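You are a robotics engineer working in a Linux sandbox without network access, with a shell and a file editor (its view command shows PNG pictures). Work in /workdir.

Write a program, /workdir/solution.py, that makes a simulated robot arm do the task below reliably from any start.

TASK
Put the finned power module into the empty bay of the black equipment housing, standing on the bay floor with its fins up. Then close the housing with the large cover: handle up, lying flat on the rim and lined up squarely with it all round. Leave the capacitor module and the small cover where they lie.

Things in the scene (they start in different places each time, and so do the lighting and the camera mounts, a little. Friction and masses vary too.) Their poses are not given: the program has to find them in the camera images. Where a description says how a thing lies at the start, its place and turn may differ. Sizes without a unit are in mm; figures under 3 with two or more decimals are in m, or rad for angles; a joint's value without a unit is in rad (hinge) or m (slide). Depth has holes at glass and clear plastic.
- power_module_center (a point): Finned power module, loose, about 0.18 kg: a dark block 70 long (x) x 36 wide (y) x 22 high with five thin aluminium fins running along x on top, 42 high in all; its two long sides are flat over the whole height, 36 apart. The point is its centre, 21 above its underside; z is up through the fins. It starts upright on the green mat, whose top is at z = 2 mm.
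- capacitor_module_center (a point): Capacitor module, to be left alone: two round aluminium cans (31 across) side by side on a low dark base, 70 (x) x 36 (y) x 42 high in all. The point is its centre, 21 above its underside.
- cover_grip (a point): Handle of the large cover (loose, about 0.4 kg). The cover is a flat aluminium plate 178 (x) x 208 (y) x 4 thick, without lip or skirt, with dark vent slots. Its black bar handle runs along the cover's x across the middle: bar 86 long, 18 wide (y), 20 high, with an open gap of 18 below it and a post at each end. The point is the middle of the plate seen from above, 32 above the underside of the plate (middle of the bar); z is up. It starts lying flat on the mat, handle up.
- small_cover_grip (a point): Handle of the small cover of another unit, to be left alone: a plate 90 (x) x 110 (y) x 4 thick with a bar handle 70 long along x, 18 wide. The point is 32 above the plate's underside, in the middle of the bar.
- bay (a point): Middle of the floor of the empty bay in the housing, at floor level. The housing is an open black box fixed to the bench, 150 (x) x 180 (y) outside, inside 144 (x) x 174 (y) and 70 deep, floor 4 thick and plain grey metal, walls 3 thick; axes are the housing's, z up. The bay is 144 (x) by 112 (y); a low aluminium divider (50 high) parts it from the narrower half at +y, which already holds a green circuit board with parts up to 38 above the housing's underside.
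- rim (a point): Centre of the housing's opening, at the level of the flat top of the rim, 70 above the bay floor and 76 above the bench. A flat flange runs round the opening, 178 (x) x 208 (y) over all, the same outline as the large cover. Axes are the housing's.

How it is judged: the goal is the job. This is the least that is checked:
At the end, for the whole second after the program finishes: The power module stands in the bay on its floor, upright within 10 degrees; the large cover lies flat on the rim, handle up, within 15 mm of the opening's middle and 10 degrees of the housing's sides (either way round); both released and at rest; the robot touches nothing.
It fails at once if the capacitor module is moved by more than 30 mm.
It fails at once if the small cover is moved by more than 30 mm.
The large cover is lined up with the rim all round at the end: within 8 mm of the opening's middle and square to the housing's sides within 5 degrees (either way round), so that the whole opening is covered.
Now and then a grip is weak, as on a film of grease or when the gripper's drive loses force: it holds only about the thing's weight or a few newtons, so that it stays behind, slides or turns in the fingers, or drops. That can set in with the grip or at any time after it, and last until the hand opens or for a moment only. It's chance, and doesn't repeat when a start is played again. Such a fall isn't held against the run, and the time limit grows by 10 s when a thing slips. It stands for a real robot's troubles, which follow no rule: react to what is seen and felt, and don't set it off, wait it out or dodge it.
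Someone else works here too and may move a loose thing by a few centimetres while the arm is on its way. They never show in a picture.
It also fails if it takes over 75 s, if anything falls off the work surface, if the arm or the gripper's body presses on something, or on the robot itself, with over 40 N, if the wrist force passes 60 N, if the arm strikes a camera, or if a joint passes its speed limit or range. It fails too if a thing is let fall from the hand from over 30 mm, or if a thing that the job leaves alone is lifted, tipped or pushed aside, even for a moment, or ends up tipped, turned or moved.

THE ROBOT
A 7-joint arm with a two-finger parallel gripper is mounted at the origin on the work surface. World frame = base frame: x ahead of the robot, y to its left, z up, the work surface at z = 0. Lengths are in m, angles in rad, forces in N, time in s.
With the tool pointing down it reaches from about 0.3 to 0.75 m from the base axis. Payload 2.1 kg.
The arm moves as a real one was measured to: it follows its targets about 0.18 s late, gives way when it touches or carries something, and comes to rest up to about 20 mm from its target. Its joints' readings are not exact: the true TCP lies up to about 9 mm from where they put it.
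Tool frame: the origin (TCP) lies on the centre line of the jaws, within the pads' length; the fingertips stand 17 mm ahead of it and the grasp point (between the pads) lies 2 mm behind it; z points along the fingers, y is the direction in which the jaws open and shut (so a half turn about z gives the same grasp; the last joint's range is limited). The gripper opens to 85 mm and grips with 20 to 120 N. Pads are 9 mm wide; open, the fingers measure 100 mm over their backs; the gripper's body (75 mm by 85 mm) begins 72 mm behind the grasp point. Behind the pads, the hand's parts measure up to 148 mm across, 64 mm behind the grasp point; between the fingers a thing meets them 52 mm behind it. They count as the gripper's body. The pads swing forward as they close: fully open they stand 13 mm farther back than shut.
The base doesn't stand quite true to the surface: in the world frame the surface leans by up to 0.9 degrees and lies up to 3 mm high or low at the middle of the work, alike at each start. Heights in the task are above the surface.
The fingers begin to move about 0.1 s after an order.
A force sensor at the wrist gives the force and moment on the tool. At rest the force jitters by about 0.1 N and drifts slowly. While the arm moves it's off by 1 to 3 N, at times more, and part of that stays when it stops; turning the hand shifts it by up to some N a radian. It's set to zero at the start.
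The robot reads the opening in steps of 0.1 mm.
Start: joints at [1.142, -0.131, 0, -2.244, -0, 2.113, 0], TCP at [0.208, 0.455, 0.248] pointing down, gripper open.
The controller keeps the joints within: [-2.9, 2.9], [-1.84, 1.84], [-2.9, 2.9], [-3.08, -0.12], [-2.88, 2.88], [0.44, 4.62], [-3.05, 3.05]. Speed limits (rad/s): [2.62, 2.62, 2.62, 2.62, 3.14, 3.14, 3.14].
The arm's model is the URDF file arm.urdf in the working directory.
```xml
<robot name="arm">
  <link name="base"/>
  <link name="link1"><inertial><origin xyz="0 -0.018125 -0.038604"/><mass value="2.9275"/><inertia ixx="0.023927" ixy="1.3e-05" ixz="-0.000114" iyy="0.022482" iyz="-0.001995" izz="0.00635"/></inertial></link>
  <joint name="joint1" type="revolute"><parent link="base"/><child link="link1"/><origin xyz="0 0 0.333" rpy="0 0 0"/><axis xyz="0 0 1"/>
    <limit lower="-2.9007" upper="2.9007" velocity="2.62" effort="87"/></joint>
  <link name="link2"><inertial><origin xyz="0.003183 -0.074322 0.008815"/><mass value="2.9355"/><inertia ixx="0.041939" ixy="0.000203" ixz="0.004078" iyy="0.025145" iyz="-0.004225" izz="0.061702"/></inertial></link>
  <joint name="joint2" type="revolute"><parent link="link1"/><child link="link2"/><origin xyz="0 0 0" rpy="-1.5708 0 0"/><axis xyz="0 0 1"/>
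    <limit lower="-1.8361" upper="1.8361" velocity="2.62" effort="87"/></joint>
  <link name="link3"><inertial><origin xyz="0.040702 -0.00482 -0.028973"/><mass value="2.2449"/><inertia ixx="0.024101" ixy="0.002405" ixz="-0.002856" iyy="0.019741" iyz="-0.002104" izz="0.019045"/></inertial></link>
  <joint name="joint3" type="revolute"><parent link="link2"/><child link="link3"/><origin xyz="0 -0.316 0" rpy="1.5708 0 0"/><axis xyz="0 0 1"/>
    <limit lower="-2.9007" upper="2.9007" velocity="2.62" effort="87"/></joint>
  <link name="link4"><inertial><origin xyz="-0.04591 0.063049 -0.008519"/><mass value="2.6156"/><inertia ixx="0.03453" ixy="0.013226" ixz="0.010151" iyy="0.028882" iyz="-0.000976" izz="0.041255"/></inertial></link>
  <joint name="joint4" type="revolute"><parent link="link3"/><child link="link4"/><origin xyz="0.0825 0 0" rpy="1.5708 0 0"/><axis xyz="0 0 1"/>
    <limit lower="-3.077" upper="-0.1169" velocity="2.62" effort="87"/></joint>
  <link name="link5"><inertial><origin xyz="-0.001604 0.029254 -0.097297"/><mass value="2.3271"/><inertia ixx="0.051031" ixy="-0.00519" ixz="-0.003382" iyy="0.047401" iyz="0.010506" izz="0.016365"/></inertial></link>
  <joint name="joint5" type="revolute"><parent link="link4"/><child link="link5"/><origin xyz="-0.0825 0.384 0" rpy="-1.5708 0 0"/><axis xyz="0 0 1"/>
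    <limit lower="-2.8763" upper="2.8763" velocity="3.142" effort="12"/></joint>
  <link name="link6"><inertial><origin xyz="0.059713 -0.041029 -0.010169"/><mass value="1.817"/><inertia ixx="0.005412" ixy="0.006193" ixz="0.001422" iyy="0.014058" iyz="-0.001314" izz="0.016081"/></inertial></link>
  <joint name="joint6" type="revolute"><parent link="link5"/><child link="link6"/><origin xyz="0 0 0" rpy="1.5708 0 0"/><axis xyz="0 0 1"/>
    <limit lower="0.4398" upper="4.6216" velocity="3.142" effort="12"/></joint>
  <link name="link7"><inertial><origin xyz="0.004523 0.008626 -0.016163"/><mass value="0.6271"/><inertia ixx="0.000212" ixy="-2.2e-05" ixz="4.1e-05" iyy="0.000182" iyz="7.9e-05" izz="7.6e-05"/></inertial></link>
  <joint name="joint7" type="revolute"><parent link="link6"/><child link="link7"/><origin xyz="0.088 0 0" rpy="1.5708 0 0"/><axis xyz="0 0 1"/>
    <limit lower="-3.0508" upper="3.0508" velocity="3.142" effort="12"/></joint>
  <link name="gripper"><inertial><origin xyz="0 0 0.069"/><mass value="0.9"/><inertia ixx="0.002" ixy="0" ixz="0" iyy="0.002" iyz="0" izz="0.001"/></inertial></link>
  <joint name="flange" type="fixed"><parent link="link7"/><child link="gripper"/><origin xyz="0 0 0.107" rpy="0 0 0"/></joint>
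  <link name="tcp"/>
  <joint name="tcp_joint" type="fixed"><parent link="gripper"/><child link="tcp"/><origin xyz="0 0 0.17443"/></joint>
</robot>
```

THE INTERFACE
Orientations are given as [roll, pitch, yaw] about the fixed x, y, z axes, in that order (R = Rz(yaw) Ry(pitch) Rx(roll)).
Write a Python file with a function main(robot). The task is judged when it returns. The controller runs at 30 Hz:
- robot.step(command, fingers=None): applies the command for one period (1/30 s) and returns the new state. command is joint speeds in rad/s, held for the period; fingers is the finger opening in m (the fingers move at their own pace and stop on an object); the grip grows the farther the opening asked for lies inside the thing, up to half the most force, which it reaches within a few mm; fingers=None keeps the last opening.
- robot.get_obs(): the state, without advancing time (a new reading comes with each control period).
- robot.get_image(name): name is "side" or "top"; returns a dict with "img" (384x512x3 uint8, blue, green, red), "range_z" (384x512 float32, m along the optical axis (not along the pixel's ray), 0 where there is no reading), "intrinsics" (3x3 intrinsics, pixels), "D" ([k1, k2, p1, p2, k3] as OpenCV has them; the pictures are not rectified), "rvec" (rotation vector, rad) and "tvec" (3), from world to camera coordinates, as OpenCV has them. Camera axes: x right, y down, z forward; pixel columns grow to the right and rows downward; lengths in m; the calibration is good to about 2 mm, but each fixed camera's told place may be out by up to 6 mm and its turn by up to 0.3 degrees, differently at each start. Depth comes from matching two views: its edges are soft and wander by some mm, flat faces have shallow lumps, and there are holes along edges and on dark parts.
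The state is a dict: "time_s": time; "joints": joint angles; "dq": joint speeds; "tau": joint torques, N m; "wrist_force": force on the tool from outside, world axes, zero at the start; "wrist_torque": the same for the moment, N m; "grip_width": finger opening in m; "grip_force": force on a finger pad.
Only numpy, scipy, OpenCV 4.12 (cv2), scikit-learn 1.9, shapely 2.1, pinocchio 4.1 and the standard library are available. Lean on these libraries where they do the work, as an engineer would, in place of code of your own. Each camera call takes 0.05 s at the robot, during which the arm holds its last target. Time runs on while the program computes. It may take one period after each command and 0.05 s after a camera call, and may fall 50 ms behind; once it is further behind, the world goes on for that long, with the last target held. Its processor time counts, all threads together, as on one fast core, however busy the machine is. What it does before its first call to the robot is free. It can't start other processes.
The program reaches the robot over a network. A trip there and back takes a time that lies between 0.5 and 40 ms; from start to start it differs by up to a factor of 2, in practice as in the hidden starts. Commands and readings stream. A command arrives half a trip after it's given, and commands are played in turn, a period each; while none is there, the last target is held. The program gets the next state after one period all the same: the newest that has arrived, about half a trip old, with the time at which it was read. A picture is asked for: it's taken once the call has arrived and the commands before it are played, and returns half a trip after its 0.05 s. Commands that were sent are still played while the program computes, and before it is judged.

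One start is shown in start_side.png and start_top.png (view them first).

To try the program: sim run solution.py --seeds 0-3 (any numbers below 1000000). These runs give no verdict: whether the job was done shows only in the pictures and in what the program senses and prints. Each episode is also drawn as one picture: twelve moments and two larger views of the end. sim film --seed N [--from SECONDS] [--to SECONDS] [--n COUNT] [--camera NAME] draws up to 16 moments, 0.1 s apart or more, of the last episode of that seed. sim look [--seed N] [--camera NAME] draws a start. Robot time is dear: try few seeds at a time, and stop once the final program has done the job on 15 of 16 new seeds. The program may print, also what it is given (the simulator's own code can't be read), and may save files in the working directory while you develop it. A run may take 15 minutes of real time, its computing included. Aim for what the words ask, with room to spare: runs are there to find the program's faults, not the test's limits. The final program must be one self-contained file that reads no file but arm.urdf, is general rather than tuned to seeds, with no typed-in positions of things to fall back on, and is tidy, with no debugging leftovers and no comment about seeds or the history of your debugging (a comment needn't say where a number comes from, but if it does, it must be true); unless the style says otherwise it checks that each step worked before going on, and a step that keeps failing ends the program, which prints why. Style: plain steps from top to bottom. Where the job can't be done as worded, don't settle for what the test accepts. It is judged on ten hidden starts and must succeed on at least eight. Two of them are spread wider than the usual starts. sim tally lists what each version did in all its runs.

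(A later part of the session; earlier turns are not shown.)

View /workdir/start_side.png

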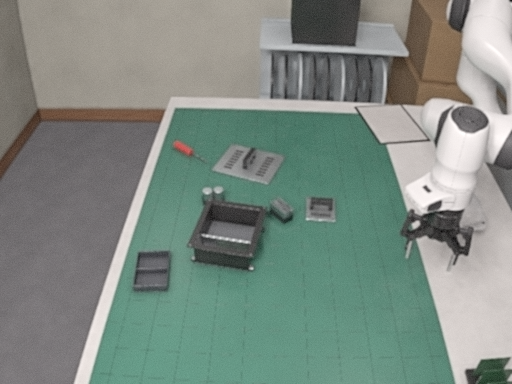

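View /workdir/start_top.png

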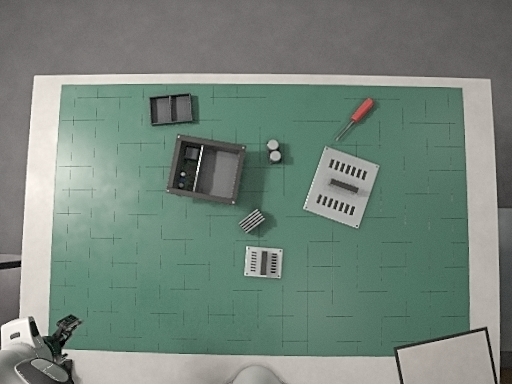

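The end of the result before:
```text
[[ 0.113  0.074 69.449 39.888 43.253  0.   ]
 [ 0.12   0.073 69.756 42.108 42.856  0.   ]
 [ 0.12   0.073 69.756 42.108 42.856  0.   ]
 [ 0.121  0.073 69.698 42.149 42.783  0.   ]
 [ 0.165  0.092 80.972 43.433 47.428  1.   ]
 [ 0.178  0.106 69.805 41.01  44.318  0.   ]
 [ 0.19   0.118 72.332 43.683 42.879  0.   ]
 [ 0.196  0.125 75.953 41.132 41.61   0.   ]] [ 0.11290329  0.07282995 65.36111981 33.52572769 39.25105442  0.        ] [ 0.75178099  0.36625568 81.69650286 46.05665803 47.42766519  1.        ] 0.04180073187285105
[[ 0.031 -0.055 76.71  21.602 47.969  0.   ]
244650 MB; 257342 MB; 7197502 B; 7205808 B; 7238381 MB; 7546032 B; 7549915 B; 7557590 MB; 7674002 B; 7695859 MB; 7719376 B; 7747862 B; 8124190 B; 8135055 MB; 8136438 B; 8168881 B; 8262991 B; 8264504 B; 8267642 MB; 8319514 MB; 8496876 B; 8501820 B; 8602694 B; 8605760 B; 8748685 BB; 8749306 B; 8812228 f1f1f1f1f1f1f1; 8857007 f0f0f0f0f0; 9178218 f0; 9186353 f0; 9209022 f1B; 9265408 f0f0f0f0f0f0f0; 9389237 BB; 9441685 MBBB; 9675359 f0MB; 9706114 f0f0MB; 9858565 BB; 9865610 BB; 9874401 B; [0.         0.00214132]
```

```bash
cd /workdir; sim run solution.py --seeds 200-207 | grep -v drawn; ls pics/film_*_20[0-7].png
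```

```text
seed 200: ran (49.83 s)
  peaks (forces smoothed over 0.04 s; joint_speed as a share of its limit): {'wrist_N': 5.24, 'joint_speed': 0.66}
  printed:
    23 s, close_housing: it slipped out of the fingers
    47 s, close_housing: it slipped out of the fingers
    Done: module 3 mm from the bay's middle, cover 2.8 mm and 0.5 degrees off the rim
seed 201: ran (35.16 s)
  peaks (forces smoothed over 0.04 s; joint_speed as a share of its limit): {'wrist_N': 10.07, 'joint_speed': 0.65}
  printed:
    Done: module 2 mm from the bay's middle, cover 0.7 mm and 0.0 degrees off the rim
seed 202: ran (34.29 s)
  peaks (forces smoothed over 0.04 s; joint_speed as a share of its limit): {'wrist_N': 7.33, 'joint_speed': 0.66}
  printed:
    Done: module 8 mm from the bay's middle, cover 1.9 mm and 0.2 degrees off the rim
seed 203: ran (40.49 s)
  peaks (forces smoothed over 0.04 s; joint_speed as a share of its limit): {'wrist_N': 7.92, 'joint_speed': 0.68}; upsets: ['power_module was moved 23 mm at 3.0 s']
  printed:
    5 s, install_module: it was moved while the arm was on its way
    24 s, close_housing: it slipped out of the fingers
    Done: module 5 mm from the bay's middle, cover 1.1 mm and 0.3 degrees off the rim
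seed 204: ran (34.47 s)
  peaks (forces smoothed over 0.04 s; joint_speed as a share of its limit): {'wrist_N': 6.22, 'joint_speed': 0.63}
  printed:
    Done: module 1 mm from the bay's middle, cover 2.4 mm and 0.2 degrees off the rim
seed 205: ran (54.86 s)
  peaks (forces smoothed over 0.04 s; joint_speed as a share of its limit): {'wrist_N': 7.21, 'joint_speed': 0.66}; upsets: ['power_module was moved 21 mm at 1.4 s']
  printed:
    5 s, install_module: it was moved while the arm was on its way
    Done: module 3 mm from the bay's middle, cover 2.2 mm and 0.3 degrees off the rim
seed 206: ran (37.78 s)
  peaks (forces smoothed over 0.04 s; joint_speed as a share of its limit): {'wrist_N': 7.56, 'joint_speed': 0.66}; upsets: ['power_module was moved 22 mm at 3.0 s']
  printed:
    5 s, install_module: it was moved while the arm was on its way
    Done: module 2 mm from the bay's middle, cover 1.6 mm and 0.0 degrees off the rim
seed 207: ran (46.68 s)
  peaks (forces smoothed over 0.04 s; joint_speed as a share of its limit): {'wrist_N': 5.28, 'joint_speed': 0.65}; upsets: ['power_module was moved 16 mm at 1.4 s']
  printed:
    5 s, install_module: it was moved while the arm was on its way
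    27 s, close_housing: it slipped out of the fingers
    Done: module 2 mm from the bay's middle, cover 2.4 mm and 0.1 degrees off the rim
8 run
pics/film_76_200.png
pics/film_76_201.png
pics/film_76_202.png
pics/film_76_203.png
pics/film_76_204.png
pics/film_76_205.png
pics/film_76_206.png
pics/film_76_207.png
```

```bash
cd /workdir; sim film --seed 200 --from 20 --to 50 --n 16; sim film --seed 205 --from 26 --to 55 --n 16 --camera top; ls -t pics | head -3; cp $(ls -t pics/part*_200.png|head -1) pics/a.png; cp $(ls -t pics/part*_205.png|head -1) pics/b.png
```

View /workdir/pics/a.png

View /workdir/pics/b.png

```text
picture: /workdir/pics/part_2_200.png
picture: /workdir/pics/part_3_205.png
part_3_205.png
part_2_200.png
film_76_207.png
```

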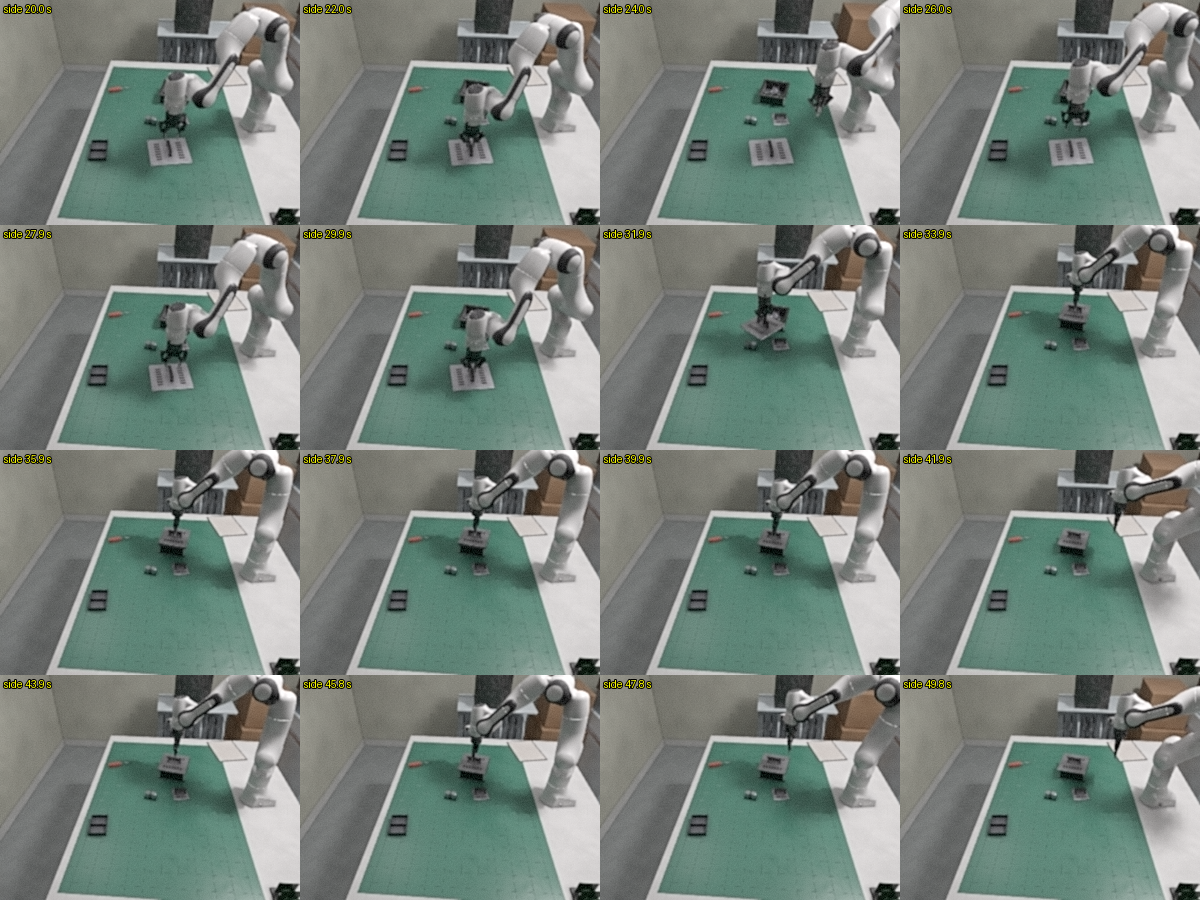

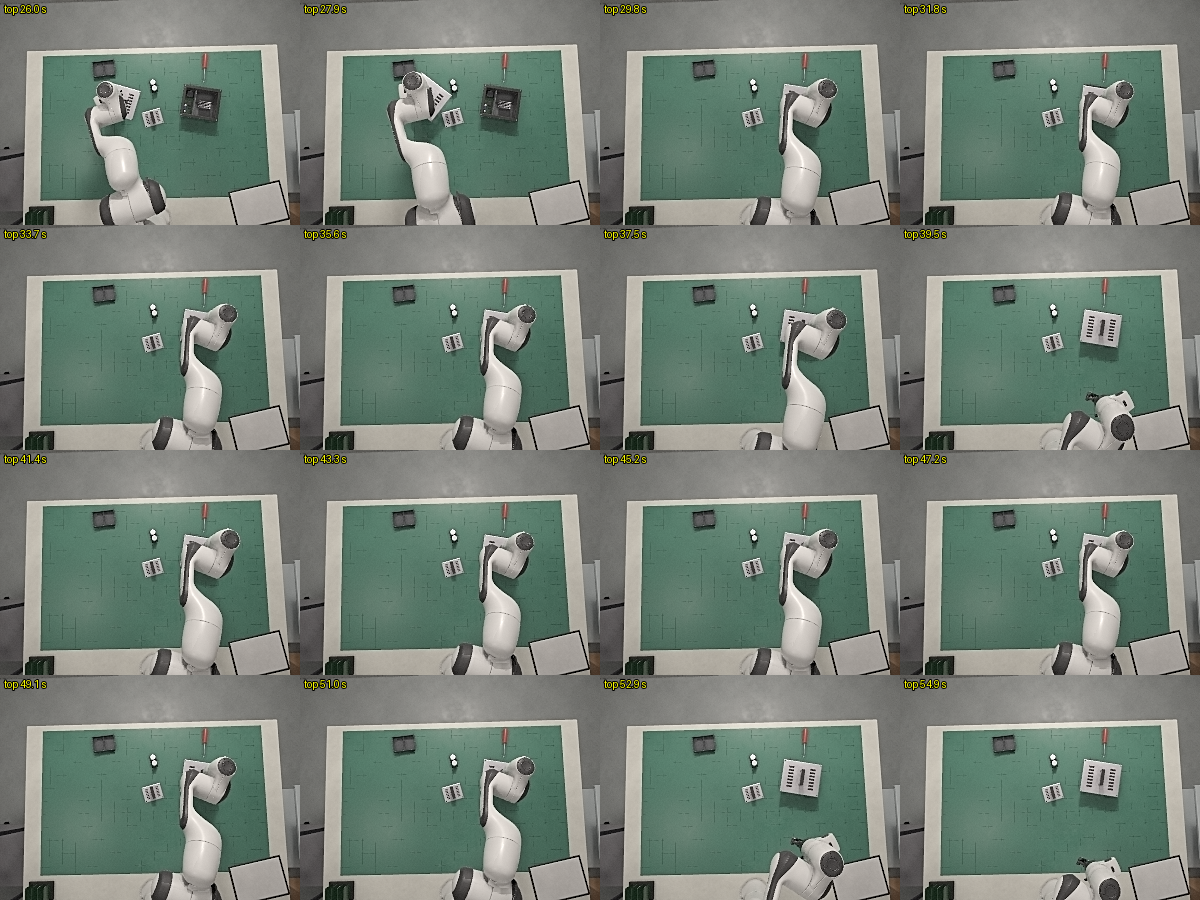

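```bash
cd /workdir; sim run solution.py --seeds 208-215 | grep -v drawn; python - <<'E'
import cv2,glob,numpy as np
ims=[cv2.imread(sorted(glob.glob('pics/film_*_%d.png'%s))[-1]) for s in range(200,216)]
T=[]
for im in ims:
    a=im[:225,:300];b=im[450:675,:300]
    T.append(np.vstack([im[740:1040,90:520]]))
cv2.imwrite('pics/a.png',np.vstack([np.hstack(T[i:i+4]) for i in range(0,16,4)]))
T=[np.hstack([cv2.resize(im[30:200,70:230],None,fx=1.45,fy=1.45),cv2.resize(im[480:650,970:1130],None,fx=1.45,fy=1.45)]) for im in ims]
cv2.imwrite('pics/b.png',np.vstack([np.hstack(T[i:i+4]) for i in range(0,16,4)]))
E
sim tally | tail -30
```

View /workdir/pics/a.png

View /workdir/pics/b.png

```text
seed 208: ran (32.45 s)
  peaks (forces smoothed over 0.04 s; joint_speed as a share of its limit): {'wrist_N': 6.95, 'joint_speed': 0.64}
  printed:
    Done: module 4 mm from the bay's middle, cover 1.4 mm and 0.5 degrees off the rim
seed 209: ran (29.79 s)
  peaks (forces smoothed over 0.04 s; joint_speed as a share of its limit): {'wrist_N': 9.92, 'joint_speed': 0.63}
  printed:
    Done: module 5 mm from the bay's middle, cover 2.2 mm and 0.0 degrees off the rim
seed 210: ran (36.43 s, 0.05 s of it while the program computed)
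  peaks (forces smoothed over 0.04 s; joint_speed as a share of its limit): {'wrist_N': 7.13, 'joint_speed': 0.65}; upsets: ['power_module was moved 23 mm at 1.6 s']
  printed:
    4 s, install_module: it was moved while the arm was on its way
    Done: module 4 mm from the bay's middle, cover 1.5 mm and 0.4 degrees off the rim
seed 211: ran (37.58 s)
  peaks (forces smoothed over 0.04 s; joint_speed as a share of its limit): {'wrist_N': 6.91, 'joint_speed': 0.66}; upsets: ['power_module was moved 22 mm at 1.3 s']
  printed:
    4 s, install_module: it was moved while the arm was on its way
    Done: module 1 mm from the bay's middle, cover 1.2 mm and 0.0 degrees off the rim
seed 212: ran (34.33 s)
  peaks (forces smoothed over 0.04 s; joint_speed as a share of its limit): {'wrist_N': 5.9, 'joint_speed': 0.64}
  printed:
    Done: module 2 mm from the bay's middle, cover 1.1 mm and 0.3 degrees off the rim
seed 213: ran (31.12 s)
  peaks (forces smoothed over 0.04 s; joint_speed as a share of its limit): {'wrist_N': 9.49, 'joint_speed': 0.65}
  printed:
    Done: module 3 mm from the bay's middle, cover 0.4 mm and 0.0 degrees off the rim
seed 214: ran (36.55 s)
  peaks (forces smoothed over 0.04 s; joint_speed as a share of its limit): {'wrist_N': 8.08, 'joint_speed': 0.65}; upsets: ['power_module was moved 24 mm at 1.4 s']
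  printed:
    5 s, install_module: it was moved while the arm was on its way
    Done: module 5 mm from the bay's middle, cover 3.0 mm and 0.1 degrees off the rim
seed 215: ran (36.73 s)
  peaks (forces smoothed over 0.04 s; joint_speed as a share of its limit): {'wrist_N': 7.42, 'joint_speed': 0.64}; upsets: ['power_module was moved 25 mm at 1.3 s']
  printed:
    5 s, install_module: it was moved while the arm was on its way
    Done: module 6 mm from the bay's middle, cover 1.3 mm and 0.7 degrees off the rim
8 run
versions 1-6: 31 runs
version 7, dev.py: 8 runs, on seeds 11-18; peak wrist force 9 N, highest fall 0 mm, largest shift of a thing to be left alone 0 mm
version 8, t_cov.py: 2 runs, on seeds 0-1; peak wrist force 8 N, highest fall 0 mm, largest shift of a thing to be left alone 0 mm
version 9, t_mod.py: 2 runs, on seeds 4-5; peak wrist force 8 N, highest fall 0 mm, largest shift of a thing to be left alone 0 mm
version 10, t_cov.py: 2 runs, on seeds 0-1; peak wrist force 8 N, highest fall 27 mm, largest shift of a thing to be left alone 124 mm
version 11, t_mod.py: 2 runs, on seeds 4-5; peak wrist force 8 N, highest fall 39 mm, largest shift of a thing to be left alone 0 mm
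version 12, t_mod.py: 4 runs, on seeds 4-7; peak wrist force 26 N, highest fall 39 mm, largest shift of a thing to be left alone 0 mm
version 13, t_cov.py: 2 runs, on seeds 1-2; peak wrist force 8 N, highest fall 27 mm, largest shift of a thing to be left alone 42 mm
version 14, t_mod.py: 2 runs, on seeds 4,7; peak wrist force 24 N, highest fall 32 mm, largest shift of a thing to be left alone 0 mm
version 15, t_cov.py: 3 runs, on seeds 1,4-5; peak wrist force 8 N, highest fall 22 mm, largest shift of a thing to be left alone 53 mm
version 16, solution.py: 8 runs, on seeds 100-107; peak wrist force 22 N, highest fall 0 mm, largest shift of a thing to be left alone 0 mm
version 17, dev.py: 2 runs, on seeds 102,105; peak wrist force 6 N, highest fall 0 mm, largest shift of a thing to be left alone 0 mm
version 18, solution.py as it stands: 16 runs, on seeds 200-215; peak wrist force 10 N, highest fall 1 mm, largest shift of a thing to be left alone 0 mm
```

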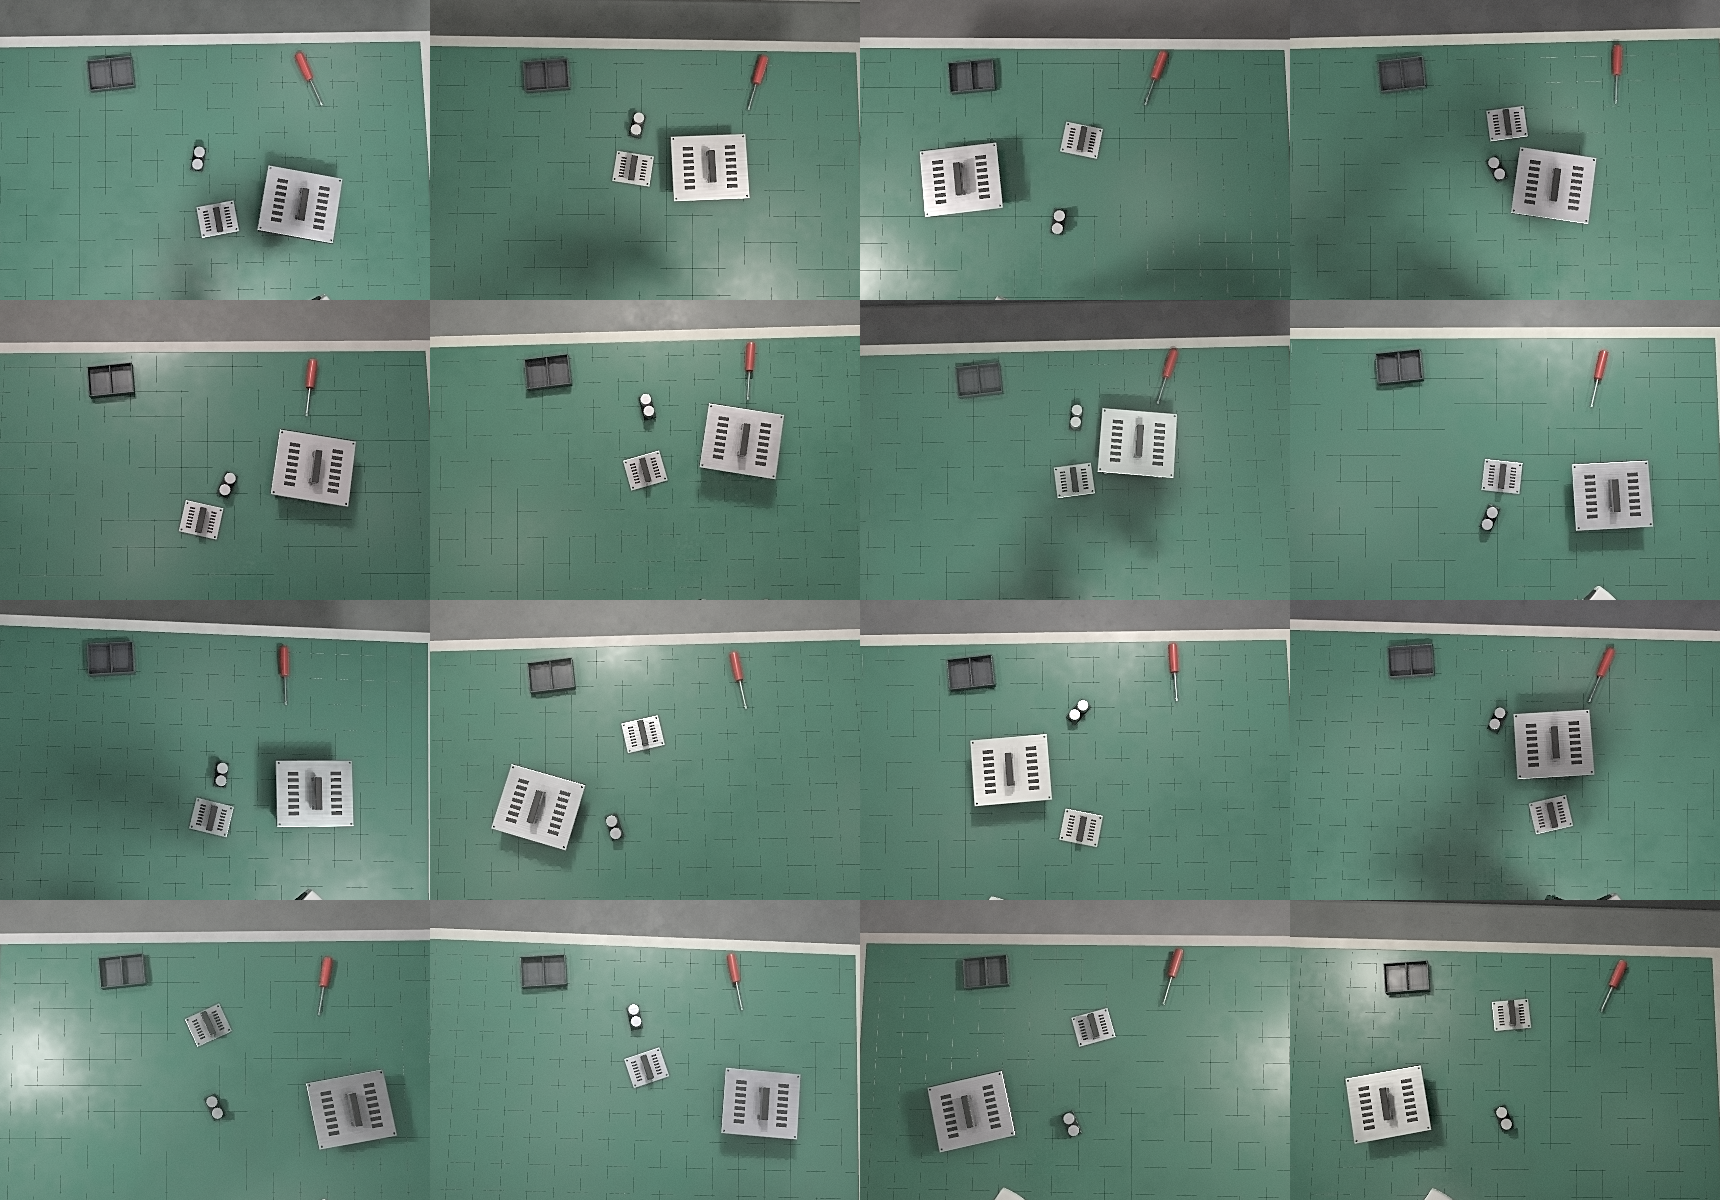

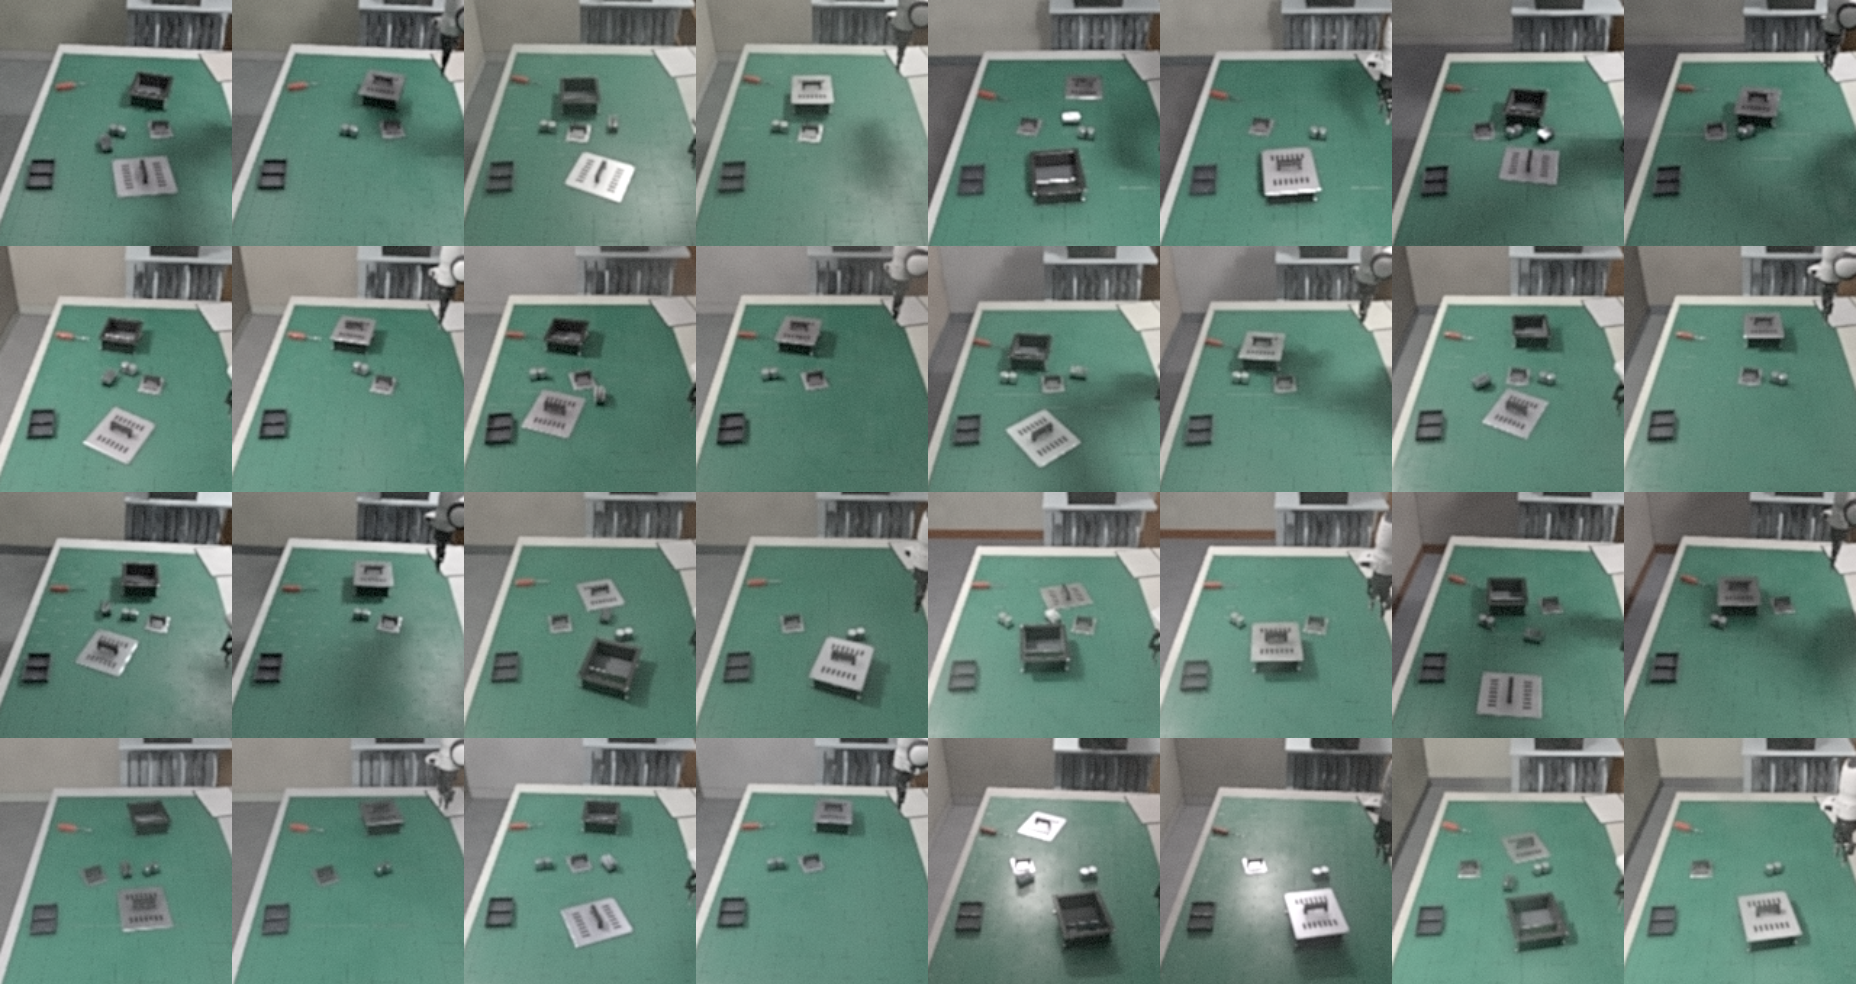

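```bash
cd /workdir; mkdir -p /tmp/scratch; for f in *.py; do [ $f = solution.py ] || mv $f /tmp/scratch/; done; mv data /tmp/scratch/; rm -rf __pycache__; ls; grep -nE "print|open\(|seed" solution.py; wc -l solution.py; sim tally | tail -1
```

```text
arm.urdf
pics
solution.py
start_side.png
start_top.png
634:            print(f"{arm.time:.0f} s, {step.__name__}: {reason}")
812:        print(f"Stopped: {reason}")
815:    print(f"Done: module {1000 * misfit(module, rim * pose(y=BAY_Y))[0]:.0f} mm from the bay's middle, "
816 solution.py
version 18, solution.py as it stands: 16 runs, on seeds 200-215; peak wrist force 10 N, highest fall 1 mm, largest shift of a thing to be left alone 0 mm
```

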